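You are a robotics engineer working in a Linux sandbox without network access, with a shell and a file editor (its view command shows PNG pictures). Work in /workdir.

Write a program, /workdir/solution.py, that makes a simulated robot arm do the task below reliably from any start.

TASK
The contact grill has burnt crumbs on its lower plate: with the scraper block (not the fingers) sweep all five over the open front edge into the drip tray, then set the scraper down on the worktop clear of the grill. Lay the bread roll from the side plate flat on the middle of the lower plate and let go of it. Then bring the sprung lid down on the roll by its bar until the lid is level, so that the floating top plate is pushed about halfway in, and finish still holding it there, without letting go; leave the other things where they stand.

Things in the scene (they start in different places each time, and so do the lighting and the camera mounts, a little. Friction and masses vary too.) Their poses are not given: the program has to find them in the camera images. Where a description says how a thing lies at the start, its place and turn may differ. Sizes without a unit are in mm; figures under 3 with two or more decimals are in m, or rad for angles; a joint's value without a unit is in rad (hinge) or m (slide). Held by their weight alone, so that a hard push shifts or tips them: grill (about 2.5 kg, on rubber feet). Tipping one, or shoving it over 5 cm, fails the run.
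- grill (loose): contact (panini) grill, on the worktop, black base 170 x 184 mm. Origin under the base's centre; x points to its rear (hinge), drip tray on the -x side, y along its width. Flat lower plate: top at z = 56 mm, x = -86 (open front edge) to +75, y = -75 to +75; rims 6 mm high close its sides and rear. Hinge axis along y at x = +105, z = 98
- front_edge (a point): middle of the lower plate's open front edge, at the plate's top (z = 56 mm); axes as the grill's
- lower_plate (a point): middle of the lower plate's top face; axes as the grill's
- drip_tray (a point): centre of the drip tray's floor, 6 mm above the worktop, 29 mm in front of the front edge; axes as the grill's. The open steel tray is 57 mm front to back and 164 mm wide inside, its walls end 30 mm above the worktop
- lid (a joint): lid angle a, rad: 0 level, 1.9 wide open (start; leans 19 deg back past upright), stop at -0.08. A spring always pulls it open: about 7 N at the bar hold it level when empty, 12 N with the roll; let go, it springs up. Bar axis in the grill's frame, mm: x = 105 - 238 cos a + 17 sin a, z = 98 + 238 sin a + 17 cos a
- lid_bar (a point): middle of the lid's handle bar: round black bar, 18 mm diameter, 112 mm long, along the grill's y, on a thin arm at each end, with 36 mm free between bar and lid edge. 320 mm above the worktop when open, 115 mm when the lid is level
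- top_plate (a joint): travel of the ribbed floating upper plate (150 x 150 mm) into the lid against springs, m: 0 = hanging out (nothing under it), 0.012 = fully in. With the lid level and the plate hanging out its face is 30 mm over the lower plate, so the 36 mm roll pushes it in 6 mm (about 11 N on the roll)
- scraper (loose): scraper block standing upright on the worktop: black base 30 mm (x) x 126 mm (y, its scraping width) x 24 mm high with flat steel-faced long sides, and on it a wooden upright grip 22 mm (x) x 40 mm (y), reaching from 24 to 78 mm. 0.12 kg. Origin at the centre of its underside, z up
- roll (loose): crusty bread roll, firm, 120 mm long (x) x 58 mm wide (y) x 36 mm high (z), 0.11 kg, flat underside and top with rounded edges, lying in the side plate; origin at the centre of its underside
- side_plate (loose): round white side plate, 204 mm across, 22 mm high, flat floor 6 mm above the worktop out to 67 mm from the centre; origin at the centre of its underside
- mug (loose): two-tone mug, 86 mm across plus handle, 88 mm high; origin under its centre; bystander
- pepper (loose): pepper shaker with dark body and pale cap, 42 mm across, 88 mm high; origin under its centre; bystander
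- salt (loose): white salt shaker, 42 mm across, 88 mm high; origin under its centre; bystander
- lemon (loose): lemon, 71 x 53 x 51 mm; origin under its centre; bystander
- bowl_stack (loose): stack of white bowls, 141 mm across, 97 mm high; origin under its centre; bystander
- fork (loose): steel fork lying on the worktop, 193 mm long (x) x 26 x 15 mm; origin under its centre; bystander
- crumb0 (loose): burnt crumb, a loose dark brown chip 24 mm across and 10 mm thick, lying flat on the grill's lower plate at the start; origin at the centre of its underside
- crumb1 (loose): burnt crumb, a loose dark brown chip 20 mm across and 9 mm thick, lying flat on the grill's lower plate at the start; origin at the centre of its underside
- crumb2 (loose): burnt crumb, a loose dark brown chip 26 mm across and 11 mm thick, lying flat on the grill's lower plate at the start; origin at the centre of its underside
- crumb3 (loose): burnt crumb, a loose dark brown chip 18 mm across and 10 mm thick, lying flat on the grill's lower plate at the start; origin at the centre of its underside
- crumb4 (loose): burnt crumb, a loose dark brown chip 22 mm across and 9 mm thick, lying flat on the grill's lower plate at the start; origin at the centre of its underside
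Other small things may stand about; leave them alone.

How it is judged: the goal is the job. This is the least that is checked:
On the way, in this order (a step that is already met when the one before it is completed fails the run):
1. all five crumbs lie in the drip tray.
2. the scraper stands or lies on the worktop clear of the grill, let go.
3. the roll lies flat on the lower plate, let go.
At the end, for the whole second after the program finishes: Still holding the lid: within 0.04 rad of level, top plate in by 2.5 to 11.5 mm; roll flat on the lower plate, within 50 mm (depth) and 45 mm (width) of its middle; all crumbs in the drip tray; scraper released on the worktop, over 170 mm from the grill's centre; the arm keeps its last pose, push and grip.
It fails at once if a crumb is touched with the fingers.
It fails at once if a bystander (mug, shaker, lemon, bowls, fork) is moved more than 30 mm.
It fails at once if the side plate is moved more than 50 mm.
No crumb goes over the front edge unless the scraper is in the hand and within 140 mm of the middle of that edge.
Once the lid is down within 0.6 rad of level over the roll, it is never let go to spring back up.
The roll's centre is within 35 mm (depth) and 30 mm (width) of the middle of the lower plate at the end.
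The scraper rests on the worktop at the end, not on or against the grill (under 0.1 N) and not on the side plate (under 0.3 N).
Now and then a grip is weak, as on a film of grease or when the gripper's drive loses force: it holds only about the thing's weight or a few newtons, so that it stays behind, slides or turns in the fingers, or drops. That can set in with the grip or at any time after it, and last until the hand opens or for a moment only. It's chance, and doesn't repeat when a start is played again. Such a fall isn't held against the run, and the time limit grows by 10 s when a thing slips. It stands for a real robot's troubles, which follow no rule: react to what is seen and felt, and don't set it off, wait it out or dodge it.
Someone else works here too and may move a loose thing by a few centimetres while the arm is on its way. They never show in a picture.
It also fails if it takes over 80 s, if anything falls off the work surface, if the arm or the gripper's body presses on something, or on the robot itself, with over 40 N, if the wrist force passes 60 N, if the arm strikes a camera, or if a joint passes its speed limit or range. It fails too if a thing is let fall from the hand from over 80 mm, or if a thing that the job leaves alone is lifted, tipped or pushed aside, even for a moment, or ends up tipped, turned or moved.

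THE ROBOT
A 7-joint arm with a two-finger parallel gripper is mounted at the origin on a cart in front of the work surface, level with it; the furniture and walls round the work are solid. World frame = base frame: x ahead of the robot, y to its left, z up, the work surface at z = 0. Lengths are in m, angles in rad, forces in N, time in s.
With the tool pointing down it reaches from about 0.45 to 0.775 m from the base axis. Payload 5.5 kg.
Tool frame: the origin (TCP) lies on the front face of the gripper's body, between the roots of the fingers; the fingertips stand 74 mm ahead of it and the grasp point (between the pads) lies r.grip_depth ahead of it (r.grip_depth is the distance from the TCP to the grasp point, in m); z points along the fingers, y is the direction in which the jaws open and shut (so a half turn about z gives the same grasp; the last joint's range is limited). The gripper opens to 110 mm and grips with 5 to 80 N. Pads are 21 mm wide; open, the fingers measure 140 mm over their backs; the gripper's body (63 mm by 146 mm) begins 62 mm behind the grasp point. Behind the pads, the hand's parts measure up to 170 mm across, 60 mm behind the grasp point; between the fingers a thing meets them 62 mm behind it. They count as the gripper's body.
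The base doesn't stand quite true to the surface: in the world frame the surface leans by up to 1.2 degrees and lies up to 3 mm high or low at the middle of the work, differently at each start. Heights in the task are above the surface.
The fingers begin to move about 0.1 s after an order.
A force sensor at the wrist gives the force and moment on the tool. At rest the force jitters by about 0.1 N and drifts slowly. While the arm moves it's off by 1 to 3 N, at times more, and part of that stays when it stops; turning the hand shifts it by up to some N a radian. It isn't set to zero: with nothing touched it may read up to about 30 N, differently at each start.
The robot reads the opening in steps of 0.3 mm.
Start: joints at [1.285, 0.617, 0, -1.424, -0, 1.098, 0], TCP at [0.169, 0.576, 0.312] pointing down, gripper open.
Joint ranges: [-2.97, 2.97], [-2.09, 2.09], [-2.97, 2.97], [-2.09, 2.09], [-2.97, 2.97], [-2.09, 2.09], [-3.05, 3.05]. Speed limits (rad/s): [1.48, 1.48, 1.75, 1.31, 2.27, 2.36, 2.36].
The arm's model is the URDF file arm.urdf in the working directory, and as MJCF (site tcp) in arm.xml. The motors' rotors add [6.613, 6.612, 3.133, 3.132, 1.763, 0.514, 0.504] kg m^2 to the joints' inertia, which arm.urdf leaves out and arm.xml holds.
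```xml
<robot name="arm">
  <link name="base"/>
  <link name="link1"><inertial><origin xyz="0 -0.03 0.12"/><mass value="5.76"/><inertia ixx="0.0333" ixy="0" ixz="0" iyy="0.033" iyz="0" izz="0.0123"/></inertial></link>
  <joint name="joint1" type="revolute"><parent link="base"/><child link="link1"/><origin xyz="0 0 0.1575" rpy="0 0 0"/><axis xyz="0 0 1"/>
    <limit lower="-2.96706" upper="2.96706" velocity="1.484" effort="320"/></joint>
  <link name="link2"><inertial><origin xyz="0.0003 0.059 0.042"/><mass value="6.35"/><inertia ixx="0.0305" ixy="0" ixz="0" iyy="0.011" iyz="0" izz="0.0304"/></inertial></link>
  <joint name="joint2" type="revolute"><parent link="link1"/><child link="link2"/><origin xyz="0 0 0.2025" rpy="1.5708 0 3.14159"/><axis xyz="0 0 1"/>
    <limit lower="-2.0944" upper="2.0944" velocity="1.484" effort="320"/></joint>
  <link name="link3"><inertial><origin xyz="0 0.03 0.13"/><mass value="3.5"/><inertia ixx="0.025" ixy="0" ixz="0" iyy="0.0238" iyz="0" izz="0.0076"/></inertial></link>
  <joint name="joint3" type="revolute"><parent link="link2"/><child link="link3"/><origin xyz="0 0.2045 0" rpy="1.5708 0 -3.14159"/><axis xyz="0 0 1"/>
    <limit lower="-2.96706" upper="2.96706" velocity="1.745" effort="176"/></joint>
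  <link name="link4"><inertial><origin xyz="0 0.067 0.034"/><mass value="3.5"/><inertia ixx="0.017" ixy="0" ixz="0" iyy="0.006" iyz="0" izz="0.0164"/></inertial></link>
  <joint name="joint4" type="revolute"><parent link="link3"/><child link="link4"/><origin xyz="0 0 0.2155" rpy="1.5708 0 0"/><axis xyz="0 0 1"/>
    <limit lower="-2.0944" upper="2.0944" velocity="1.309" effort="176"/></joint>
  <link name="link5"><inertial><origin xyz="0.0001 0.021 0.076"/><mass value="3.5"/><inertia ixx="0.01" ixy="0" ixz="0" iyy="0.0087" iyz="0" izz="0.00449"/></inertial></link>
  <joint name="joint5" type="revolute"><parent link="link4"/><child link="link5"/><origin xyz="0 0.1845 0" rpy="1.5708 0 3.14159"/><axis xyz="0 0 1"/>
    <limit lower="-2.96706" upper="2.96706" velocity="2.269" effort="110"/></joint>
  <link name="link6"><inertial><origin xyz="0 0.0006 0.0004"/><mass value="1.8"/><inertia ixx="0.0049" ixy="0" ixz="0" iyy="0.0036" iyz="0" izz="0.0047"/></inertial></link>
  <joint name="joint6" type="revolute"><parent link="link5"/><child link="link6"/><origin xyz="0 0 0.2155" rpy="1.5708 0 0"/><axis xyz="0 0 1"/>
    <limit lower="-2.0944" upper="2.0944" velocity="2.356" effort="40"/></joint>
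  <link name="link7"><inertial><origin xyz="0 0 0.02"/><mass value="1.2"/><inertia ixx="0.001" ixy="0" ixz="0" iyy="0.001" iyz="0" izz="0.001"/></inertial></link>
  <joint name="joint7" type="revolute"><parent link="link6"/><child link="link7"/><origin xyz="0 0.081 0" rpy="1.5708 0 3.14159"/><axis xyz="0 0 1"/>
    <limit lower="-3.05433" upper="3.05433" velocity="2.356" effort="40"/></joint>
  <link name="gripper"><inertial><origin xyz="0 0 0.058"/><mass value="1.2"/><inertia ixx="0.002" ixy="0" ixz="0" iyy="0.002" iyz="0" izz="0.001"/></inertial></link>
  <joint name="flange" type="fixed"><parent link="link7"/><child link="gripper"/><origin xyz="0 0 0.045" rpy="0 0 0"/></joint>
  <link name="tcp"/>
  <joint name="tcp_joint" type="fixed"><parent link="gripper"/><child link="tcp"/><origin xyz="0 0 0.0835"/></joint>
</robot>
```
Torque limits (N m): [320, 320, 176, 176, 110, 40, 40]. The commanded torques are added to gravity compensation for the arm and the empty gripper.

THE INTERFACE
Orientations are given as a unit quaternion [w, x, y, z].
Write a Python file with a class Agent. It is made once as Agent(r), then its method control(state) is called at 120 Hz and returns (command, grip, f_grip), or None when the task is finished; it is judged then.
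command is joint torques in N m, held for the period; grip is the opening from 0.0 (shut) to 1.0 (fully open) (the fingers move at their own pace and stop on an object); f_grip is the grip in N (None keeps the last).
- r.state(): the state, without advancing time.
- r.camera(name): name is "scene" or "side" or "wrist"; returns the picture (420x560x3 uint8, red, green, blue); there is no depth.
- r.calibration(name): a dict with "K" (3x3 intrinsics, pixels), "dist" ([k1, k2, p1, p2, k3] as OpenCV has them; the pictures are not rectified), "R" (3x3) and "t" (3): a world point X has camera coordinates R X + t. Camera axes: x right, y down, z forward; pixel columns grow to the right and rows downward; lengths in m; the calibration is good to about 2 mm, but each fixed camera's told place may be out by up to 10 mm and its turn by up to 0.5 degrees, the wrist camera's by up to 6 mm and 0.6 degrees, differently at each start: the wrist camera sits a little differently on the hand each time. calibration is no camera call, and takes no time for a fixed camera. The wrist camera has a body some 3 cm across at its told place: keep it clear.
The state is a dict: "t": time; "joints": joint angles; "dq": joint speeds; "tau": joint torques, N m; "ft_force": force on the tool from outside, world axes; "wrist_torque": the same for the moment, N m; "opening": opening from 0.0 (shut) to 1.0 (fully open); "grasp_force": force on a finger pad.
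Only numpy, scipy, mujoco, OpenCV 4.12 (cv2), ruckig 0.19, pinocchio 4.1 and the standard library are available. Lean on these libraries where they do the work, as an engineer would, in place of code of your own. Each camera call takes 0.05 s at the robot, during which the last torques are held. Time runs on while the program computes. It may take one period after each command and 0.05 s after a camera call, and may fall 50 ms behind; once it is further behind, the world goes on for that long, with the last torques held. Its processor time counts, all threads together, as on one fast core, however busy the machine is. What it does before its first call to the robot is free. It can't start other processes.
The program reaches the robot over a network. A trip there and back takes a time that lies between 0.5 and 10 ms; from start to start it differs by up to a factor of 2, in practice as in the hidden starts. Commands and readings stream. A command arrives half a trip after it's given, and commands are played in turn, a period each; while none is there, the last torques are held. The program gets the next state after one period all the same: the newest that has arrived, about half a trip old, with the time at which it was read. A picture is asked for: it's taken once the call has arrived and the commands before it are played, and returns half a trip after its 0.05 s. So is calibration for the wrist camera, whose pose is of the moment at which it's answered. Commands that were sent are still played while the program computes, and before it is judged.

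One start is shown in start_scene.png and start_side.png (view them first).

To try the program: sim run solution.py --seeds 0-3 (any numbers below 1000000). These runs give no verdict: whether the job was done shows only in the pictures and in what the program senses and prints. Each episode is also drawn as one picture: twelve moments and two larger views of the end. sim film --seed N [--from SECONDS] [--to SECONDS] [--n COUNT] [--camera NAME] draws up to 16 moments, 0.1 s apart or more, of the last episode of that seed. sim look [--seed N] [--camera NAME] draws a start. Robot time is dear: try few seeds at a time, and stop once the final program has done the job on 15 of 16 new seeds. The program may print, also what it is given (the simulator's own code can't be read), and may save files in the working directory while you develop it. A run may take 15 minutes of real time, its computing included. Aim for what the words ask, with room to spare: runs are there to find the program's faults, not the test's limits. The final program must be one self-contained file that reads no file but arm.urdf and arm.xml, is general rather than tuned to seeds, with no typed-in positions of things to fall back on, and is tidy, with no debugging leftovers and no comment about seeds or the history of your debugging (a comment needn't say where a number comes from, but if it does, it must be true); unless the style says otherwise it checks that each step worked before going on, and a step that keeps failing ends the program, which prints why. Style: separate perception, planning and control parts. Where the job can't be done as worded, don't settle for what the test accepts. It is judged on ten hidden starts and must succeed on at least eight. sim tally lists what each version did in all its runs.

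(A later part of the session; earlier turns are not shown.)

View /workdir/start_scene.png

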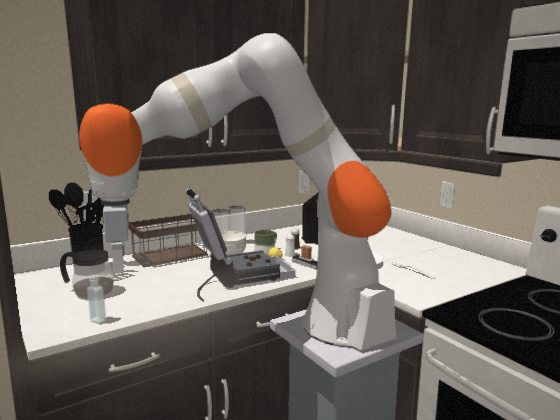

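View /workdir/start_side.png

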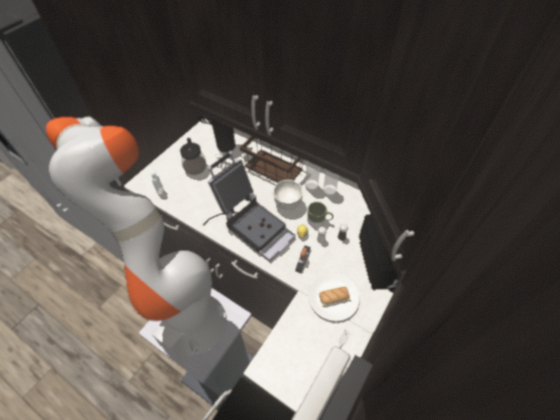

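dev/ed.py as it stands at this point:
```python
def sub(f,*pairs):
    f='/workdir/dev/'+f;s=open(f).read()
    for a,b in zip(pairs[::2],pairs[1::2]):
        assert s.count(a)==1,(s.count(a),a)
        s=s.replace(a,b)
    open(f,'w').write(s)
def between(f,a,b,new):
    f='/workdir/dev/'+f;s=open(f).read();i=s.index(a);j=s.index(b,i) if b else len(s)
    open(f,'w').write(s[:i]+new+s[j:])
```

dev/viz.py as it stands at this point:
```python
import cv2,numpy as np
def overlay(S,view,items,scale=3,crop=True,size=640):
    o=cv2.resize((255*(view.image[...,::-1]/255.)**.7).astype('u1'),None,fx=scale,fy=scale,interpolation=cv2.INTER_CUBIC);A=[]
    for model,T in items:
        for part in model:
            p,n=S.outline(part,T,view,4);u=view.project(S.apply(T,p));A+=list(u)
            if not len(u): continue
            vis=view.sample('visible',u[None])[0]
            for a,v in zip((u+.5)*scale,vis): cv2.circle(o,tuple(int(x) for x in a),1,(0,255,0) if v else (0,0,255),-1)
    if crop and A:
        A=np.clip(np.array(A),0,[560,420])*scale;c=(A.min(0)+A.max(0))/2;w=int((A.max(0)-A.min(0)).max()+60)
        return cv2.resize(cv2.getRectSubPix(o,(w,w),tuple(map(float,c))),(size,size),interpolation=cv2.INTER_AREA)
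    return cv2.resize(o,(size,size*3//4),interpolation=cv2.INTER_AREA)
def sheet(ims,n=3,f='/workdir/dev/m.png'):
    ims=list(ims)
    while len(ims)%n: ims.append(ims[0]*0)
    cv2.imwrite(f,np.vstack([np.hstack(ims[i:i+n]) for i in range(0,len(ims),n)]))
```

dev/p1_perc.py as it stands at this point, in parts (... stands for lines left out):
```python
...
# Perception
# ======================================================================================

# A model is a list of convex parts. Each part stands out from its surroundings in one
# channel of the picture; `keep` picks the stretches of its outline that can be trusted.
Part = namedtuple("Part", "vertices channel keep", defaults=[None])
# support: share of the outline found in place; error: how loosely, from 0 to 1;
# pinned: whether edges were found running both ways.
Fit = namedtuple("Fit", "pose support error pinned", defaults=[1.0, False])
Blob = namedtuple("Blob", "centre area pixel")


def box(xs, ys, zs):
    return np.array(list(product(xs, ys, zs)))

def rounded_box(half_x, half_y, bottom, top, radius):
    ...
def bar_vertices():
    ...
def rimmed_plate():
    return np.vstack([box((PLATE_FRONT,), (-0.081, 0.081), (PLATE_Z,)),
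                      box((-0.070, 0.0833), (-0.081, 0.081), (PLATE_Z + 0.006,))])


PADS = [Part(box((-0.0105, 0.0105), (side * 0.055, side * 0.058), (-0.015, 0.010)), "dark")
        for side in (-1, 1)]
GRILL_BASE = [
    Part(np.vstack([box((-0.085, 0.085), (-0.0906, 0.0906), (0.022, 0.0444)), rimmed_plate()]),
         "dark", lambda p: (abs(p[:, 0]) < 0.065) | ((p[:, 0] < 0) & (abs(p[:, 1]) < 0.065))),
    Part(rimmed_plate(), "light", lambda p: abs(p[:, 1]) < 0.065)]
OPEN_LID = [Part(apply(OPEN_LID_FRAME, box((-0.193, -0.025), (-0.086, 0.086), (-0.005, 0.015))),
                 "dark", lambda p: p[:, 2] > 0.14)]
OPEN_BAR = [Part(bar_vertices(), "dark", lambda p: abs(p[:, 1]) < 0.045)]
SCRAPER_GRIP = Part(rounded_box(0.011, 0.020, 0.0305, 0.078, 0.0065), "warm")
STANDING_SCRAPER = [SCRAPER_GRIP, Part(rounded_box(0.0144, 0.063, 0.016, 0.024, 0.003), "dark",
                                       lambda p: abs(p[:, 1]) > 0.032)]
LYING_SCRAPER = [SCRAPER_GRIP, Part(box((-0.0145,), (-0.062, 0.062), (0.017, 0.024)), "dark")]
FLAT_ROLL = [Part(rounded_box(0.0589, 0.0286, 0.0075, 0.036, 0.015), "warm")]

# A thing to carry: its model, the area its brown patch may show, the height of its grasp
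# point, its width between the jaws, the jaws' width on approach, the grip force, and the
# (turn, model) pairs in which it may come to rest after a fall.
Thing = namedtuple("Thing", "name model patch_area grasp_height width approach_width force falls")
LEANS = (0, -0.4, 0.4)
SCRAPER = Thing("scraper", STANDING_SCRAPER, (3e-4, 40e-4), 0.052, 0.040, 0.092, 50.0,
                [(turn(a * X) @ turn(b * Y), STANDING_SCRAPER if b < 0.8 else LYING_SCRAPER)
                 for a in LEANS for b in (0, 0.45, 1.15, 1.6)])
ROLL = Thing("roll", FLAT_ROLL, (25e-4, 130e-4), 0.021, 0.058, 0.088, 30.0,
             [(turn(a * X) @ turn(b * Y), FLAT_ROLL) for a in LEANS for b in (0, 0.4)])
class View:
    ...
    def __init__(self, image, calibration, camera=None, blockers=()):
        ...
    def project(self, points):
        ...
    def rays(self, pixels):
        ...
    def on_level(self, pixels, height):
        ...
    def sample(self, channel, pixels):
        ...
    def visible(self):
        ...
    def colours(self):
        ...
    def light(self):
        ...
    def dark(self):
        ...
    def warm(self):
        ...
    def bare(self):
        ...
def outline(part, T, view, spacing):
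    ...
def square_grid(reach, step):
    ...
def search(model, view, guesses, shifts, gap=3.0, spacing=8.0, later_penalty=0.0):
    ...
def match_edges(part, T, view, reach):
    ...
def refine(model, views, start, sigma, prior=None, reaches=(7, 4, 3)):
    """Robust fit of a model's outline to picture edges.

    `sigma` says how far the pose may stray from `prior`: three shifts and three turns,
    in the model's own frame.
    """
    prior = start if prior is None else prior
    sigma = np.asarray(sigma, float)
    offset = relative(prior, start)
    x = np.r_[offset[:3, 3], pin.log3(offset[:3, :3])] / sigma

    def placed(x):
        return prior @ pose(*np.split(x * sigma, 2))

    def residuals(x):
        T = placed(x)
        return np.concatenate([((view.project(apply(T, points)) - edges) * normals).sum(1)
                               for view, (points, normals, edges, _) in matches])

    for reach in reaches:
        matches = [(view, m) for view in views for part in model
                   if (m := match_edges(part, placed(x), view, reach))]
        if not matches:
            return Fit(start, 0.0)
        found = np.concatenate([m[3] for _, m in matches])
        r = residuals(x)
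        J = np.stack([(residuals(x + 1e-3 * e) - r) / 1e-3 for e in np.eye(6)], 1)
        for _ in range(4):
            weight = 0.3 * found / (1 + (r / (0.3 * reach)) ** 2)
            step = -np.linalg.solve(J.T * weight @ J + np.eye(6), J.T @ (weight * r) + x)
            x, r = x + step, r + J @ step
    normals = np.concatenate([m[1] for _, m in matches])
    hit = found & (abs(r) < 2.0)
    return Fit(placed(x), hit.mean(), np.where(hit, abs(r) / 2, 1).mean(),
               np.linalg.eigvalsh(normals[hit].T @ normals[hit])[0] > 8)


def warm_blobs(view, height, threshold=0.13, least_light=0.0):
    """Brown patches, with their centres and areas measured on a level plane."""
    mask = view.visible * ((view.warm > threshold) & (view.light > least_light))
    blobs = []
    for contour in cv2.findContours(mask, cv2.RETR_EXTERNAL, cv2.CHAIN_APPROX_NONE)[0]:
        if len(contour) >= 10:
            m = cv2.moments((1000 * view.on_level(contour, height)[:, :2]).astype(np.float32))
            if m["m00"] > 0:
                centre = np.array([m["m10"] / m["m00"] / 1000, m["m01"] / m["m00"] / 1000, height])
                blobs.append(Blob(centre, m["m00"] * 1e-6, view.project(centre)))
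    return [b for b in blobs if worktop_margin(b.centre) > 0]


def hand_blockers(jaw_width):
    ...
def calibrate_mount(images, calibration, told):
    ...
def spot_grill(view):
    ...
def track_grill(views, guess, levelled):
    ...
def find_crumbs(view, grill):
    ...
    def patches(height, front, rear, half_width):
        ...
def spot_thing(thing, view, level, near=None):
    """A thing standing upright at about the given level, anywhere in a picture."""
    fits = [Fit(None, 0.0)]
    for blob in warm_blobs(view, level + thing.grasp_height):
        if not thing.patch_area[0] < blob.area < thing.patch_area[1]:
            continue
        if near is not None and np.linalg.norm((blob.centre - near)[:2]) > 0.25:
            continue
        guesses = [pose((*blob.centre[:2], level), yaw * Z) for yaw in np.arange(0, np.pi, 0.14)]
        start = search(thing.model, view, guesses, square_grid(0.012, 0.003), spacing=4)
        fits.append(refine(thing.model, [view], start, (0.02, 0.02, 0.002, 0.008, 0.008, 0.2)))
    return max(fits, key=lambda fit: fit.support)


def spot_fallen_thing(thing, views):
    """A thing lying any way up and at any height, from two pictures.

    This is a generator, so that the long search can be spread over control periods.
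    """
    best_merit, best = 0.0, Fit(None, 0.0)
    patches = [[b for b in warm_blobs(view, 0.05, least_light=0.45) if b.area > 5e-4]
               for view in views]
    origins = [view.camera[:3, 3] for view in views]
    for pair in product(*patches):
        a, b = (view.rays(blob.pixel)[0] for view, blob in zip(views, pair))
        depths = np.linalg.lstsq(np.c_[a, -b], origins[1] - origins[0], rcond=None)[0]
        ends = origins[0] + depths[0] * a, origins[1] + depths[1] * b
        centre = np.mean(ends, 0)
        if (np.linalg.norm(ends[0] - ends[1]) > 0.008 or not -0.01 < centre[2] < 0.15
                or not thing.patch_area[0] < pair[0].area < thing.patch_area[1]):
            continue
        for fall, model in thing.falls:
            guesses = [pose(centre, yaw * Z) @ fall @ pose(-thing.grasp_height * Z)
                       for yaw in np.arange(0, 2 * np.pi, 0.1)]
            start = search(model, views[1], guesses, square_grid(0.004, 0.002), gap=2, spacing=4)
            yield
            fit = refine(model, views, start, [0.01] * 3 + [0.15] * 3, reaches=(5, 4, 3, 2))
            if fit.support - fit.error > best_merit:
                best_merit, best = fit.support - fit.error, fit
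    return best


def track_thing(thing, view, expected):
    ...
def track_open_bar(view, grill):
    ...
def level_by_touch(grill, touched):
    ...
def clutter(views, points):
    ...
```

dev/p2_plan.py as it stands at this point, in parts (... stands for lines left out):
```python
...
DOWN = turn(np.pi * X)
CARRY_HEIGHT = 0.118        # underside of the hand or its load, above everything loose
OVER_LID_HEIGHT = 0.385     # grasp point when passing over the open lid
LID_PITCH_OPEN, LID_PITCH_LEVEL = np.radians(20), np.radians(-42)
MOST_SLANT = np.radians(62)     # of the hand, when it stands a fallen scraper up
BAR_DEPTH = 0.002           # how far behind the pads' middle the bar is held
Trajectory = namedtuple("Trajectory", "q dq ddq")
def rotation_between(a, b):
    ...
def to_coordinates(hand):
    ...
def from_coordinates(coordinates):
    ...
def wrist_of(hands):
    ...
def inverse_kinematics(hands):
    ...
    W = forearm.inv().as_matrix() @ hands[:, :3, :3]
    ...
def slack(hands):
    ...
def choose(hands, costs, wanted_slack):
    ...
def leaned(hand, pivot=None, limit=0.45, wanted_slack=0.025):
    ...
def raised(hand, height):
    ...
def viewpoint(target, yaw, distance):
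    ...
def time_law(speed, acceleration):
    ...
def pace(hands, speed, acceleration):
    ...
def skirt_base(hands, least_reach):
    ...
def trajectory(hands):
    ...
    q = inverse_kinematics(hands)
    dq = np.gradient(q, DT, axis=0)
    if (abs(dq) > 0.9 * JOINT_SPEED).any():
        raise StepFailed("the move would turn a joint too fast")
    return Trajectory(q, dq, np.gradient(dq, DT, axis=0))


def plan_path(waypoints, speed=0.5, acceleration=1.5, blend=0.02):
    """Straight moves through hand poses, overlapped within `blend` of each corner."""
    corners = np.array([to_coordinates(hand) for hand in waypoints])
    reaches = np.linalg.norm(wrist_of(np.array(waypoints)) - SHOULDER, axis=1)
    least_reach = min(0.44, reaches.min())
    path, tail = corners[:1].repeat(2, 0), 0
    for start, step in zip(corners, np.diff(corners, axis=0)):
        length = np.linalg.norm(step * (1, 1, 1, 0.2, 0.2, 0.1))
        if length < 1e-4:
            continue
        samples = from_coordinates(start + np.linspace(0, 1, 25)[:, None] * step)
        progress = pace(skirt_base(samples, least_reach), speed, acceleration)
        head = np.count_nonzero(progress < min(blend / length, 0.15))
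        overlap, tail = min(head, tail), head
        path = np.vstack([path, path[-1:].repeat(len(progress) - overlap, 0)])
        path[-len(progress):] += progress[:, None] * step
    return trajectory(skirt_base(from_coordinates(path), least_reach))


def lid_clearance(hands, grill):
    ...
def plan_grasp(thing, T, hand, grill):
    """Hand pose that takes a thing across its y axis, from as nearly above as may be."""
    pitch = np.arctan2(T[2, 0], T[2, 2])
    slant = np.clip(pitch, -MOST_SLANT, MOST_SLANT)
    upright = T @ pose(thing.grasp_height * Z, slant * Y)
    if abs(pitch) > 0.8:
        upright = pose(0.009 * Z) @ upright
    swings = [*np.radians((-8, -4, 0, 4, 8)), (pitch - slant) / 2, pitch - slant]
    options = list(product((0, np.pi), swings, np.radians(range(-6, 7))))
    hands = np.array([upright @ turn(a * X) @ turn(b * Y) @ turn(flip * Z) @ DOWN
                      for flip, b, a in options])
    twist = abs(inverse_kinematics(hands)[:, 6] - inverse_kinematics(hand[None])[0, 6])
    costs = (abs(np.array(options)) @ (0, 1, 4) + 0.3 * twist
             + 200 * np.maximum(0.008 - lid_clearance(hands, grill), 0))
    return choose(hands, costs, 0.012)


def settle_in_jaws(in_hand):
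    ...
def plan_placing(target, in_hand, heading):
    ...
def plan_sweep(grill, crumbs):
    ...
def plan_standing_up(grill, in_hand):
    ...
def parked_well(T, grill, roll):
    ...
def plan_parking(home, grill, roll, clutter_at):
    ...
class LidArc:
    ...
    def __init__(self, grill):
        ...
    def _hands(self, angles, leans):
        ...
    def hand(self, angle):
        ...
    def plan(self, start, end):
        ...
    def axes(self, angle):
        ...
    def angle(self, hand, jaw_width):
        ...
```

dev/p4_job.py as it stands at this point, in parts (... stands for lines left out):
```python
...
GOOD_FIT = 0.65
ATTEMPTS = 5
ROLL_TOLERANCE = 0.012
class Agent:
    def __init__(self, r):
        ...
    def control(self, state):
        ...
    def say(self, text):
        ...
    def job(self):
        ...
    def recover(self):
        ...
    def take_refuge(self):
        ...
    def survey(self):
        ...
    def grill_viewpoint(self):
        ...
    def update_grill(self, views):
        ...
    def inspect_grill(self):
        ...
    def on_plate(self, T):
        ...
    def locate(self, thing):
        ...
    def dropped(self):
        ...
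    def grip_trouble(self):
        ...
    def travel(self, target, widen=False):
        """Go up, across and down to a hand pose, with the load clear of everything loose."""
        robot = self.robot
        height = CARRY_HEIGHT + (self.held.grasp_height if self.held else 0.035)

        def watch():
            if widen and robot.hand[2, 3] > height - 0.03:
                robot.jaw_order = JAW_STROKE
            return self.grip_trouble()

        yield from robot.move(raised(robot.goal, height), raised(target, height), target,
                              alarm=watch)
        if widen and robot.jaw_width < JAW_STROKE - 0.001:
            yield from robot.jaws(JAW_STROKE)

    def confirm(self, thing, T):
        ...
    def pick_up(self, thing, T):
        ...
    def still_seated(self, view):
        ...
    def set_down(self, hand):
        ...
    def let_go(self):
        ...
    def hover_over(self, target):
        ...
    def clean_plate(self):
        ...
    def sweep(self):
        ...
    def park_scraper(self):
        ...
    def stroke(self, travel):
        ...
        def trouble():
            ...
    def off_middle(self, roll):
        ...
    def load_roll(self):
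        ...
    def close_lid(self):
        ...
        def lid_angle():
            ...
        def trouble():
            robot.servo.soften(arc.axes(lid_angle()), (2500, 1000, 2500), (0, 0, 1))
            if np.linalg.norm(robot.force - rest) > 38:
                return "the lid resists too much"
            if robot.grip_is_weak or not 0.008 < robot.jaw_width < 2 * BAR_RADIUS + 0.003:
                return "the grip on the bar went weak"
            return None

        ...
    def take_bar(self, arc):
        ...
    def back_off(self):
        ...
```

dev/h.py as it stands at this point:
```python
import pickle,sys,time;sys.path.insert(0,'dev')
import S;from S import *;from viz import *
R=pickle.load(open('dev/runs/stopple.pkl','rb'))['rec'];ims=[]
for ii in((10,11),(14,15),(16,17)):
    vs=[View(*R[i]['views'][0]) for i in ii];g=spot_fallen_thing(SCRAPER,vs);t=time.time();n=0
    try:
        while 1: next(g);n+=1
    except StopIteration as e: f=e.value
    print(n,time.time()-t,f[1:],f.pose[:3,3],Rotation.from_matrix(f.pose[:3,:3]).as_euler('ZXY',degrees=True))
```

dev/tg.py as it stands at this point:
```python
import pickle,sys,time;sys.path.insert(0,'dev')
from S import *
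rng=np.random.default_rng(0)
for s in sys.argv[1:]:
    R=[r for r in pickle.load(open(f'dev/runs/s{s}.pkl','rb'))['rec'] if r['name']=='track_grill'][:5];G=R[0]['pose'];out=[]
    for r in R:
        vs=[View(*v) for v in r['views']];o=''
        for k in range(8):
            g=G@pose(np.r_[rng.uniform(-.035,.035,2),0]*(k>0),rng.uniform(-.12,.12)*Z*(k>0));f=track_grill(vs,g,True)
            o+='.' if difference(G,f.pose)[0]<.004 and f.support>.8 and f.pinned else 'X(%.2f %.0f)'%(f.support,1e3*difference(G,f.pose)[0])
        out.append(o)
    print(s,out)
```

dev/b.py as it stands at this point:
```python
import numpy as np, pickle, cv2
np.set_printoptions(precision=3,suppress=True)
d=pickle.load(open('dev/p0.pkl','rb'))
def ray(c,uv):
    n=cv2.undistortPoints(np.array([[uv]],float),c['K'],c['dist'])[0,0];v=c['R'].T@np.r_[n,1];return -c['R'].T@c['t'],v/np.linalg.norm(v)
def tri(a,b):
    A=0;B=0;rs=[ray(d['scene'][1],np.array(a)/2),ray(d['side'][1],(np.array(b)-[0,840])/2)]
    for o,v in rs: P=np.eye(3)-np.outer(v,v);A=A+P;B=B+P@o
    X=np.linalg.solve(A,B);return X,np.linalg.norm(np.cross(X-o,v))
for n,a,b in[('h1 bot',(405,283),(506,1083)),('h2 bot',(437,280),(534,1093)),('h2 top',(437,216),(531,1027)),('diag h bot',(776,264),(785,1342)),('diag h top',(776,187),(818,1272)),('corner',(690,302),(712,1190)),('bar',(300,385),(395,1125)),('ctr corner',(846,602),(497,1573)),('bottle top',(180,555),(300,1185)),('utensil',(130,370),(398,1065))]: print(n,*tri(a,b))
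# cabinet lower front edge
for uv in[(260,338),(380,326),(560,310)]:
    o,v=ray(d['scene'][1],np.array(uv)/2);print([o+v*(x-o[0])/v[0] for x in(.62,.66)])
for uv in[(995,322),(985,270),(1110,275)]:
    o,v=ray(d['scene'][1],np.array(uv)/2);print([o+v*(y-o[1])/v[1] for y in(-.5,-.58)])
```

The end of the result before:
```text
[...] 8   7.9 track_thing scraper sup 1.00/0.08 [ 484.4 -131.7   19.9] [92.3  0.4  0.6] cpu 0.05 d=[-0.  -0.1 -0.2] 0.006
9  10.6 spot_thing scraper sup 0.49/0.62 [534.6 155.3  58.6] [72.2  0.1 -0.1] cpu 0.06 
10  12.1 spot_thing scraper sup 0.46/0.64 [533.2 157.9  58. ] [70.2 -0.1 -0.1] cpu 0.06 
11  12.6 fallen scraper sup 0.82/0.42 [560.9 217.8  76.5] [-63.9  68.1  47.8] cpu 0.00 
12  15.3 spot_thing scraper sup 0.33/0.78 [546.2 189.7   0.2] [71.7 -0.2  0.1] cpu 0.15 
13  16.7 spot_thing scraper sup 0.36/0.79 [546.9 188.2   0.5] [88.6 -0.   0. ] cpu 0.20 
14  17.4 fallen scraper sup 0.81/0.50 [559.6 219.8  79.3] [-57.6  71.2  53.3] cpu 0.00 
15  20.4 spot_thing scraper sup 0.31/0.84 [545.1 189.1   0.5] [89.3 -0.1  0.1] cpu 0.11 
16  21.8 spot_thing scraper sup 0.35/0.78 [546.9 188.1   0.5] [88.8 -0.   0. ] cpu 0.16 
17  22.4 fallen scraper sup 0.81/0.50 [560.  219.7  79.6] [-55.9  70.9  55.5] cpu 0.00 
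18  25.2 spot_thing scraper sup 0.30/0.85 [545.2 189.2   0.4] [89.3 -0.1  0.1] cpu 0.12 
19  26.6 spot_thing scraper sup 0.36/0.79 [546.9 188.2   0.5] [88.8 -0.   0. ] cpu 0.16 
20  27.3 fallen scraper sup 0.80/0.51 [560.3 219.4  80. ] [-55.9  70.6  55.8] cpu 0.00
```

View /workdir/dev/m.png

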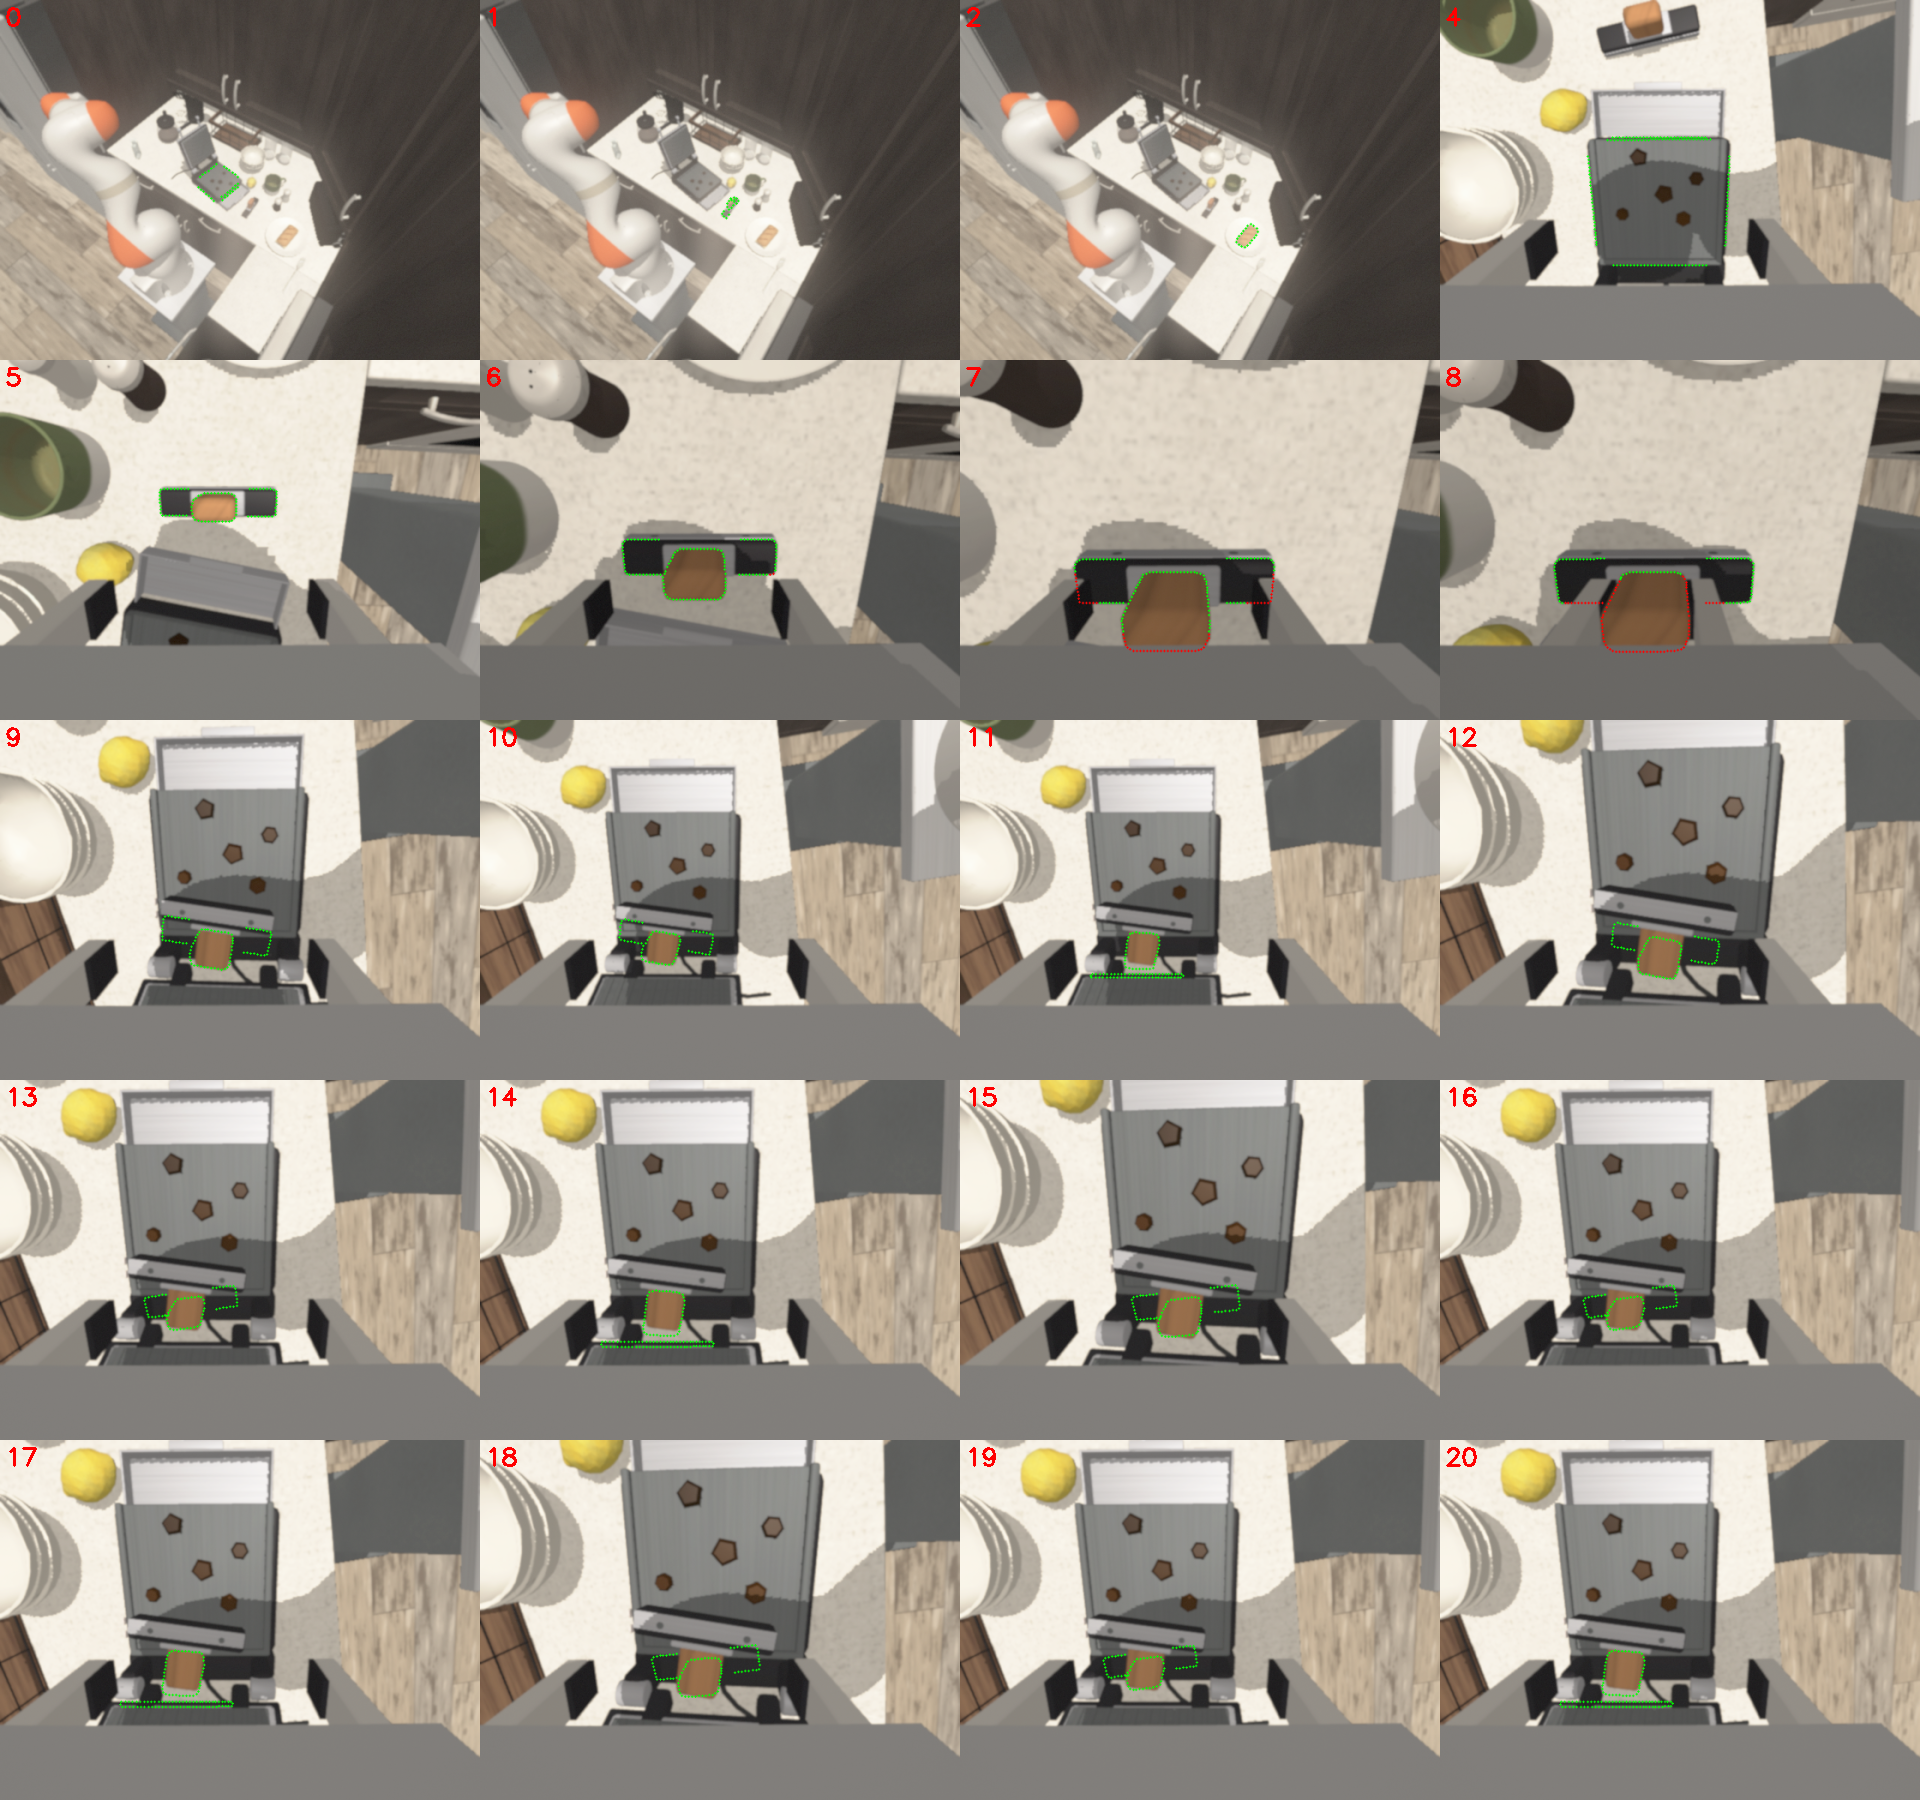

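```bash
cd /workdir/dev; cp runs/s10.pkl runs/sdrop10.pkl; cp runs/s12.pkl runs/sdrop12.pkl; python - <<'E'
from ed import *
sub('p1_perc.py',"least_light=0.45) if b.area > 5e-4]\n               for view in views]",") if b.area > 5e-4] for view in views]","0.05, )","0.05)",
"threshold=0.13, least_light=0.0","threshold=0.13","((view.warm > threshold) & (view.light > least_light))","(view.warm > threshold)",
"for fall, model in thing.falls:","for (fall, model), half in product(thing.falls, (0, np.pi)):","np.arange(0, 2 * np.pi, 0.1)]","half + np.arange(0, np.pi, 0.08)]",
"square_grid(0.004, 0.002), gap=2","square_grid(0.006, 0.002), gap=2","for b in (0, 0.45, 1.15, 1.6)","for b in (0, 0.45, 0.95, 1.3, 1.62)")
sub('p2_plan.py',"    options = list(product((0, np.pi), swings, np.radians(range(-6, 7))))","    lean = np.arcsin(T[2, 1])\n    options = list(product((0, np.pi), swings, [*np.radians(range(-6, 7)), -lean / 2, -lean]))")
sub('p4_job.py',"                              alarm=watch)","                              speed=0.3 if self.held else 0.5, alarm=watch)",
'''                return "the lid resists too much"''','''                raise JobFailed("the lid is blocked")''',"> 38:","> 35:")
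E
cd ..; cat dev/p[0-4]_*.py > dev/S.py; cat > dev/h.py <<'E'
import pickle,sys,time;sys.path.insert(0,'dev')
import S;from S import *;from viz import *
ims=[];sets=[]
R=pickle.load(open('dev/runs/stopple.pkl','rb'))['rec']
for ii in((10,11),(14,15)): sets.append((SCRAPER,[View(*R[i]['views'][0]) for i in ii]))
for s in('drop10','drop12','wb3'):
    sets+=[(SCRAPER if r['thing']=='scraper' else ROLL,[View(*v) for v in r['views']]) for r in pickle.load(open(f'dev/runs/s{s}.pkl','rb'))['rec'] if r['name']=='fallen'][:2 if s=='drop10' else 1]
for th,vs in sets:
    g=spot_fallen_thing(th,vs);t=time.time();n=0
    try:
        while 1: next(g);n+=1
    except StopIteration as e: f=e.value
    print(n,time.time()-t,f[1:3],f.pose[:3,3],Rotation.from_matrix(f.pose[:3,:3]).as_euler('ZXY',degrees=True))
E
python dev/h.py
cat > dev/dry.py <<'E'
import sys,pickle,traceback;sys.path.insert(0,'dev')
import S;from S import *
from multiprocessing import Pool
cal=pickle.load(open('dev/p0.pkl','rb'));MODE=sys.argv[2]
def one(seed):
    g=np.random.default_rng(seed);U=g.uniform
    G=pose((U(.44,.545),U(.02,.23),0),np.radians(U(68,104))*Z)
    while 1:
        sc=pose((U(.39,.59),U(-.31,-.06),0),np.radians(U(45,125))*Z);ro=pose((U(.27,.5),U(-.45,-.24),.006),np.radians(U(130,230))*Z)
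        if np.hypot(*sc[:2,3])>.42 and np.hypot(*ro[:2,3])>.45 and relative(G,sc)[0,3]<-.19 and difference(sc,ro)[0]>.16 and sc[0,3]-sc[1,3]<.87 and ro[0,3]-ro[1,3]<.84:break
    W={'scraper':sc,'roll':ro};msgs=[];Q=[]
    class R_:
        def calibration(s,n): return cal[n][1]
        def state(s): return cal['st']
        def camera(s,n): return None
    A=Agent(R_());A.say=lambda t:msgs.append(str(t)+(' @'+'/'.join(f.name for f in traceback.extract_tb(sys.exc_info()[2])[2:-3]) if sys.exc_info()[2] else ''));r=A.robot;F=lambda T:Fit(T,1.,0.,True)
    def cur(th): return r.hand@A.in_hand if A.held is th else W[th.name]
    S.spot_grill=lambda v:F(G);S.track_grill=lambda *a:F(G);S.spot_thing=lambda th,*a:F(cur(th));S.track_thing=lambda th,v,e:F(e);S.calibrate_mount=lambda a,b,c:F(c);S.track_open_bar=lambda *a:F(G)
    S.find_crumbs=lambda *a:([] if A.scraper_home is not None else [Blob(np.zeros(3),1e-3,0)],[Blob(np.zeros(3),1e-3,0)]);S.clutter=lambda v,p:np.zeros(p.shape[:2])
    def td(reach): yield from r.move(pose(-min(reach,.009)*Z)@r.goal,speed=.014);return True
    r.touch_down=td;t=0;moved=set()
    while 1:
        if MODE=='fall' and A.held and r.hand[2,3]>.12 and A.held.name not in moved:
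            th=A.held;moved.add(th.name);on=U()<.5;p=apply(G,(U(-.05,.03),U(-.02,.02),PLATE_Z)) if on else np.array([U(.43,.53),G[1,3]-U(.2,.3),0])
            T=pose(p,(yaw_of(G)+U(-.4,.4)+np.pi*g.integers(2)+(th is ROLL)*U(0,3))*Z)
            W[th.name]=T@(pose((-.02,0,.015),1.57*Y) if th is SCRAPER else pose(.008*Z,U(-.3,.3)*X));A.where[th.name]=W[th.name];A.held=None
            try:A.steps.throw(StepFailed('INJ'))
            except Exception as e: msgs.append('giving '+str(e));break
        if A.held:
            T=r.hand@A.in_hand;W[A.held.name]=pose(T[:3,3],yaw_of(T)*Z)
        lid=any('roll lies' in m for m in msgs);w=.0171 if lid else .0577 if any('put away' in m for m in msgs) else .0397
        st=dict(t=t,joints=r.servo.q,dq=r.servo.dq,ft_force=Z*12*(lid and r.hand[2,3]<.13),opening=max(r.jaw_order,w)/.11,grasp_force=80.);r.sense(st);Q.append(r.servo.q);t+=DT
        try: next(A.steps)
        except StopIteration: break
        except (StepFailed,JobFailed) as e: msgs.append('giving up '+str(e));break
    Q=np.array(Q);H=np.array([r.servo.hand(q) for q in Q[::3]]);n=int(len(H)-11*40)
    return seed,t,slack(H).min(),lid_clearance(H[:n],G).min(),(abs(np.diff(Q,axis=0))/DT/JOINT_SPEED).max(),abs(np.diff(Q[20:],2,axis=0)).max()/DT**2,Q[:,3].min(),[m for m in msgs if not any(k in m for k in('found the','put away','roll lies','holding the lid','INJ'))],np.r_[G[:2,3],np.degrees(yaw_of(G)),sc[:2,3],ro[:2,3]].round(2)
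if __name__=='__main__':
    res=Pool(4).map(one,range(int(sys.argv[1])))
    for x in res:
        if x[7]: print(x[0],x[8],len(x[7]),x[7][:2])
    a=np.array([x[1:7] for x in res]);print('t slack lid speed acc q4');print(np.percentile(a,[0,10,50,90,100],axis=0).round(3));print(sum(bool(x[7]) for x in res),'troubled')
E
export OMP_NUM_THREADS=1 OPENBLAS_NUM_THREADS=1; time python dev/dry.py 160 n; python dev/dry.py 60 fall
```

```text
30 1.9689247608184814 (np.float64(0.8561151079136691), np.float64(0.32260654618756907)) [0.50715871 0.20269737 0.0529515 ] [77.00740335 -3.39956265 34.83523706]
30 1.9830601215362549 (np.float64(0.9972222222222222), np.float64(0.2704358194923121)) [0.50034487 0.17988237 0.06987678] [76.15271317  1.99319612 80.9559037 ]
30 1.6964521408081055 (np.float64(0.8582995951417004), np.float64(0.3719572681553111)) [0.53143943 0.14771321 0.04879082] [72.97888721  1.43131428 26.75114469]
30 1.829953908920288 (np.float64(0.8385964912280702), np.float64(0.3517775155856741)) [0.53175769 0.14980754 0.04884326] [72.74276528  0.98517699 22.46096053]
30 1.7831690311431885 (np.float64(0.9753694581280788), np.float64(0.30596996128422504)) [0.52235246 0.07447388 0.06049439] [73.63083485  5.03306543  1.07360256]
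12 0.4735734462738037 (np.float64(1.0), np.float64(0.25844107386485166)) [0.45482607 0.19774348 0.06811456] [-172.22216629   22.56611818    0.48214169]
26 [ 4.900e-01  7.000e-02  7.043e+01  4.300e-01 -1.800e-01  4.900e-01
 -3.400e-01] 6 ['load_roll: the arm has no room for the move @locate/travel', 'load_roll: the arm has no room for the move @locate/travel']
104 [ 0.53  0.17 75.78  0.44 -0.14  0.49 -0.34] 6 ['load_roll: the arm has no room for the move @locate/travel', 'load_roll: the arm has no room for the move @locate/travel']
138 [ 0.5   0.18 88.18  0.58 -0.09  0.42 -0.41] 6 ['load_roll: the arm has no room for the move @locate/travel', 'load_roll: the arm has no room for the move @locate/travel']
t slack lid speed acc q4
[[ 1.8950e+01  1.0000e-03  6.0000e-03  5.9400e-01  4.8910e+00 -2.0550e+00]
 [ 3.6204e+01  9.0000e-03  2.4000e-02  6.4900e-01  5.1880e+00 -2.0240e+00]
 [ 3.7412e+01  1.4000e-02  2.8000e-02  6.5000e-01  5.4380e+00 -2.0160e+00]
 [ 3.9051e+01  2.4000e-02  2.9000e-02  6.5000e-01  7.8330e+00 -1.9160e+00]
 [ 4.0433e+01  3.1000e-02  1.2600e-01  6.5000e-01  1.8296e+01 -1.8310e+00]]
3 troubled
4 [ 5.4000e-01  1.3000e-01  1.0314e+02  5.0000e-01 -8.0000e-02  3.7000e-01
 -2.8000e-01] 5 ['clean_plate: the arm has no room for the move @locate/travel', 'clean_plate: the arm has no room for the move @locate/travel']
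10 [ 5.400e-01  6.000e-02  9.782e+01  5.600e-01 -2.300e-01  3.900e-01
 -3.800e-01] 5 ['clean_plate: the arm has no room for the move @locate/travel', 'clean_plate: the arm has no room for the move @locate/travel']
26 [ 4.900e-01  7.000e-02  7.043e+01  4.300e-01 -1.800e-01  4.900e-01
 -3.400e-01] 6 ['load_roll: the arm has no room for the move @locate/travel', 'load_roll: the arm has no room for the move @locate/travel']
36 [ 4.6000e-01  1.0000e-01  1.0018e+02  4.7000e-01 -2.6000e-01  3.3000e-01
 -3.3000e-01] 5 ['load_roll: the arm has no room for the move @pick_up', 'load_roll: the arm has no room for the move @pick_up']
t slack lid speed acc q4
[[ 1.5800e+01  1.0000e-03  7.0000e-03  6.4300e-01  6.7890e+01 -2.0570e+00]
 [ 4.8098e+01  5.0000e-03  1.5000e-02  6.5000e-01  7.3102e+01 -2.0520e+00]
 [ 5.5421e+01  1.1000e-02  2.8000e-02  6.5000e-01  7.8611e+01 -2.0180e+00]
 [ 5.8007e+01  1.9000e-02  2.9000e-02  6.5100e-01  8.3205e+01 -1.9150e+00]
 [ 6.2192e+01  2.6000e-02  9.6000e-02  6.5300e-01  8.3595e+01 -1.8130e+00]]
4 troubled

real	0m22.442s
user	1m20.594s
sys	0m0.658s
```

```bash
cd /workdir/dev; python - <<'E'
from ed import *
sub('p1_perc.py','''LYING_SCRAPER = [SCRAPER_GRIP, Part(box((-0.0145,), (-0.062, 0.062), (0.017, 0.024)), "dark")]''','''LYING_SCRAPER = [SCRAPER_GRIP, Part(box((-0.0145,), (-0.062, 0.062), (0.017, 0.024)), "dark"),
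                 Part(box((-0.015,), (-0.063, 0.063), (0.0, 0.017)), "light")]''',
'''# pinned: whether edges were found running both ways.
Fit = namedtuple("Fit", "pose support error pinned", defaults=[1.0, False])''','''# pinned: whether edges were found running both ways; evidence: points for less points against.
Fit = namedtuple("Fit", "pose support error pinned evidence", defaults=[1.0, False, 0.0])''',
'''    return Fit(placed(x), hit.mean(), np.where(hit, abs(r) / 2, 1).mean(),
               np.linalg.eigvalsh(normals[hit].T @ normals[hit])[0] > 8)''','''    errors = np.where(hit, abs(r) / 2, 1)
    pinned = np.linalg.eigvalsh(normals[hit].T @ normals[hit])[0] > 8
    return Fit(placed(x), hit.mean(), errors.mean(), pinned, (0.7 - errors).sum())''',
"best_merit, best = 0.0, Fit(None, 0.0)","fits = [Fit(None, 0.0)]",'''            fit = refine(model, views, start, [0.01] * 3 + [0.15] * 3, reaches=(5, 4, 3, 2))
            if fit.support - fit.error > best_merit:
                best_merit, best = fit.support - fit.error, fit
    return best
''','''            fits.append(refine(model, views, start, [0.01] * 3 + [0.15] * 3, reaches=(5, 4, 3, 3)))
    return max(fits, key=lambda fit: fit.evidence)
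''',"(0, 0.45, 0.95, 1.3, 1.62)","(0.15, 1.05, 1.55)")
sub('p2_plan.py',"def plan_path(",'''def with_detours(waypoints):
    """The waypoints, plus leaned ones wherever a straight move between them lacks room."""
    waypoints = list(waypoints)
    for _ in range(4):
        corners = [to_coordinates(hand) for hand in waypoints]
        for i, (start, end) in enumerate(zip(corners, corners[1:])):
            samples = skirt_base(from_coordinates(np.linspace(start, end, 15)), 0.43)
            room = slack(samples)
            if room.min() < min(0.012, room[0], room[-1]) - 0.004:
                waypoints.insert(i + 1, leaned(samples[room.argmin()]))
                break
        else:
            break
    return waypoints


def plan_path(''',"    corners = np.array([to_coordinates","    waypoints = with_detours(waypoints)\n    corners = np.array([to_coordinates")
sub('dry.py',"def one","np.set_printoptions(suppress=True,precision=3,linewidth=200)\n_t=S.trajectory\ndef tr(h):\n    r=slack(h)\n    if r.min()<-.001: print('bad',r.argmin(),len(r),r.min(),inverse_kinematics(h)[r.argmin()],wrist_of(h)[r.argmin()])\n    return _t(h)\nS.trajectory=tr\ndef one")
E
cd ..; cat dev/p[0-4]_*.py > dev/S.py;export OMP_NUM_THREADS=1 OPENBLAS_NUM_THREADS=1; python dev/h.py; python dev/dry.py 160 n|uniq; python dev/dry.py 60 fall|uniq
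```

```text
18 1.4760465621948242 (np.float64(0.8696581196581197), np.float64(0.3445582235177913)) [0.50184495 0.1838903  0.07156407] [79.41964831  4.33293539 74.93851213]
18 1.5570602416992188 (np.float64(0.9885057471264368), np.float64(0.27614753908388506)) [0.50077084 0.17982739 0.07050051] [75.8254465  -3.66664397 82.30756306]
18 1.4507286548614502 (np.float64(0.7505938242280285), np.float64(0.36159885747519105)) [0.52538906 0.1238443  0.07132771] [74.56707226  5.87835085 72.24916992]
18 1.484013557434082 (np.float64(0.7322515212981744), np.float64(0.3628198482697505)) [0.5251174  0.12466311 0.06994757] [73.6765781   3.68742348 72.55117053]
18 1.4080650806427002 (np.float64(0.946078431372549), np.float64(0.3429521606229172)) [0.5228328  0.07425258 0.06099763] [73.47724324  4.59167672  0.88811801]
12 0.4738931655883789 (np.float64(0.9464285714285714), np.float64(0.2760642024992036)) [0.45455689 0.20419033 0.06780149] [-172.72612492   -0.31617361    3.5190636 ]
bad 6234 12055 -0.032054404787647296 [-0.313  0.535  0.    -1.8   -0.325  0.682  3.142] [ 0.479 -0.155  0.445]
bad 6234 12055 -0.03205400109609191 [-0.313  0.535  0.    -1.8   -0.325  0.682  3.142] [ 0.479 -0.155  0.445]
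bad 6234 12055 -0.032053597405513876 [-0.313  0.535  0.    -1.8   -0.325  0.682  3.142] [ 0.479 -0.155  0.445]
bad 6234 12055 -0.0320531937159132 [-0.313  0.535  0.    -1.8   -0.325  0.682  3.142] [ 0.479 -0.155  0.445]
bad 6234 12055 -0.03205279002729002 [-0.313  0.535  0.    -1.8   -0.325  0.682  3.142] [ 0.479 -0.155  0.445]
bad 6776 12074 -0.03205437725941589 [-0.45   0.479  0.    -1.903 -0.351  0.614  3.142] [ 0.422 -0.204  0.443]
bad 6776 12074 -0.03205401003207293 [-0.45   0.479  0.    -1.903 -0.351  0.614  3.142] [ 0.422 -0.204  0.443]
bad 6776 12074 -0.032053642802179816 [-0.45   0.479  0.    -1.903 -0.351  0.614  3.142] [ 0.422 -0.204  0.443]
bad 6776 12074 -0.03205327556973701 [-0.45   0.479  0.    -1.903 -0.351  0.614  3.142] [ 0.422 -0.204  0.443]
bad 6776 12074 -0.03205290833474419 [-0.45   0.479  0.    -1.903 -0.351  0.614  3.142] [ 0.422 -0.204  0.443]
bad 6770 12038 -0.03205541866935404 [-0.351  0.538  0.    -1.802 -0.349  0.677 -3.142] [ 0.472 -0.173  0.443]
bad 6770 12038 -0.03205590956115232 [-0.351  0.538  0.    -1.802 -0.349  0.677 -3.142] [ 0.472 -0.173  0.443]
bad 6770 12038 -0.03205640045089875 [-0.351  0.538  0.    -1.802 -0.349  0.677 -3.142] [ 0.472 -0.173  0.443]
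bad 6770 12038 -0.03205689133859333 [-0.351  0.538  0.    -1.802 -0.349  0.677 -3.142] [ 0.472 -0.173  0.443]
bad 6770 12038 -0.0320573822242356 [-0.351  0.538  0.    -1.802 -0.349  0.677 -3.142] [ 0.472 -0.173  0.443]
26 [ 0.49  0.07 70.43  0.43 -0.18  0.49 -0.34] 6 ['load_roll: the arm has no room for the move @locate/travel/move', 'load_roll: the arm has no room for the move @locate/travel/move']
104 [ 0.53  0.17 75.78  0.44 -0.14  0.49 -0.34] 6 ['load_roll: the arm has no room for the move @locate/travel/move', 'load_roll: the arm has no room for the move @locate/travel/move']
138 [ 0.5   0.18 88.18  0.58 -0.09  0.42 -0.41] 6 ['load_roll: the arm has no room for the move @locate/travel/move', 'load_roll: the arm has no room for the move @locate/travel/move']
t slack lid speed acc q4
[[18.95   0.001  0.006  0.594  4.891 -2.055]
 [36.204  0.009  0.024  0.649  5.188 -2.024]
 [37.412  0.014  0.028  0.65   5.438 -2.016]
 [39.051  0.024  0.029  0.65   7.833 -1.916]
 [40.433  0.031  0.126  0.65  18.296 -1.831]]
3 troubled
bad 6770 12038 -0.032055418670530654 [-0.351  0.538  0.    -1.802 -0.349  0.677 -3.142] [ 0.472 -0.173  0.443]
bad 6770 12038 -0.032055909562328774 [-0.351  0.538  0.    -1.802 -0.349  0.677 -3.142] [ 0.472 -0.173  0.443]
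bad 6770 12038 -0.03205640045207536 [-0.351  0.538  0.    -1.802 -0.349  0.677 -3.142] [ 0.472 -0.173  0.443]
bad 6770 12038 -0.032056891339769786 [-0.351  0.538  0.    -1.802 -0.349  0.677 -3.142] [ 0.472 -0.173  0.443]
bad 6770 12038 -0.03205738222541205 [-0.351  0.538  0.    -1.802 -0.349  0.677 -3.142] [ 0.472 -0.173  0.443]
bad 7697 12340 -0.03205302531499103 [ 0.1    0.509  0.    -2.008  0.306  0.596 -3.142] [0.436 0.044 0.402]
bad 7697 12340 -0.032053046521022456 [ 0.1    0.509  0.    -2.008  0.306  0.596 -3.142] [0.436 0.044 0.402]
bad 7697 12340 -0.03205306772646479 [ 0.1    0.509  0.    -2.008  0.306  0.596 -3.142] [0.436 0.044 0.402]
bad 7697 12340 -0.032053088931318814 [ 0.1    0.509  0.    -2.008  0.306  0.596 -3.142] [0.436 0.044 0.402]
26 [ 0.49  0.07 70.43  0.43 -0.18  0.49 -0.34] 6 ['load_roll: the arm has no room for the move @locate/travel/move', 'load_roll: the arm has no room for the move @locate/travel/move']
36 [  0.46   0.1  100.18   0.47  -0.26   0.33  -0.33] 5 ['load_roll: the arm has no room for the move @pick_up/move', 'load_roll: the arm has no room for the move @pick_up/move']
t slack lid speed acc q4
[[30.833  0.001  0.     0.65  67.89  -2.057]
 [52.191  0.008  0.012  0.65  73.102 -2.052]
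 [55.421  0.011  0.028  0.65  78.611 -2.018]
 [58.132  0.019  0.028  0.651 83.205 -1.929]
 [62.192  0.026  0.036  0.653 83.595 -1.896]]
2 troubled
```

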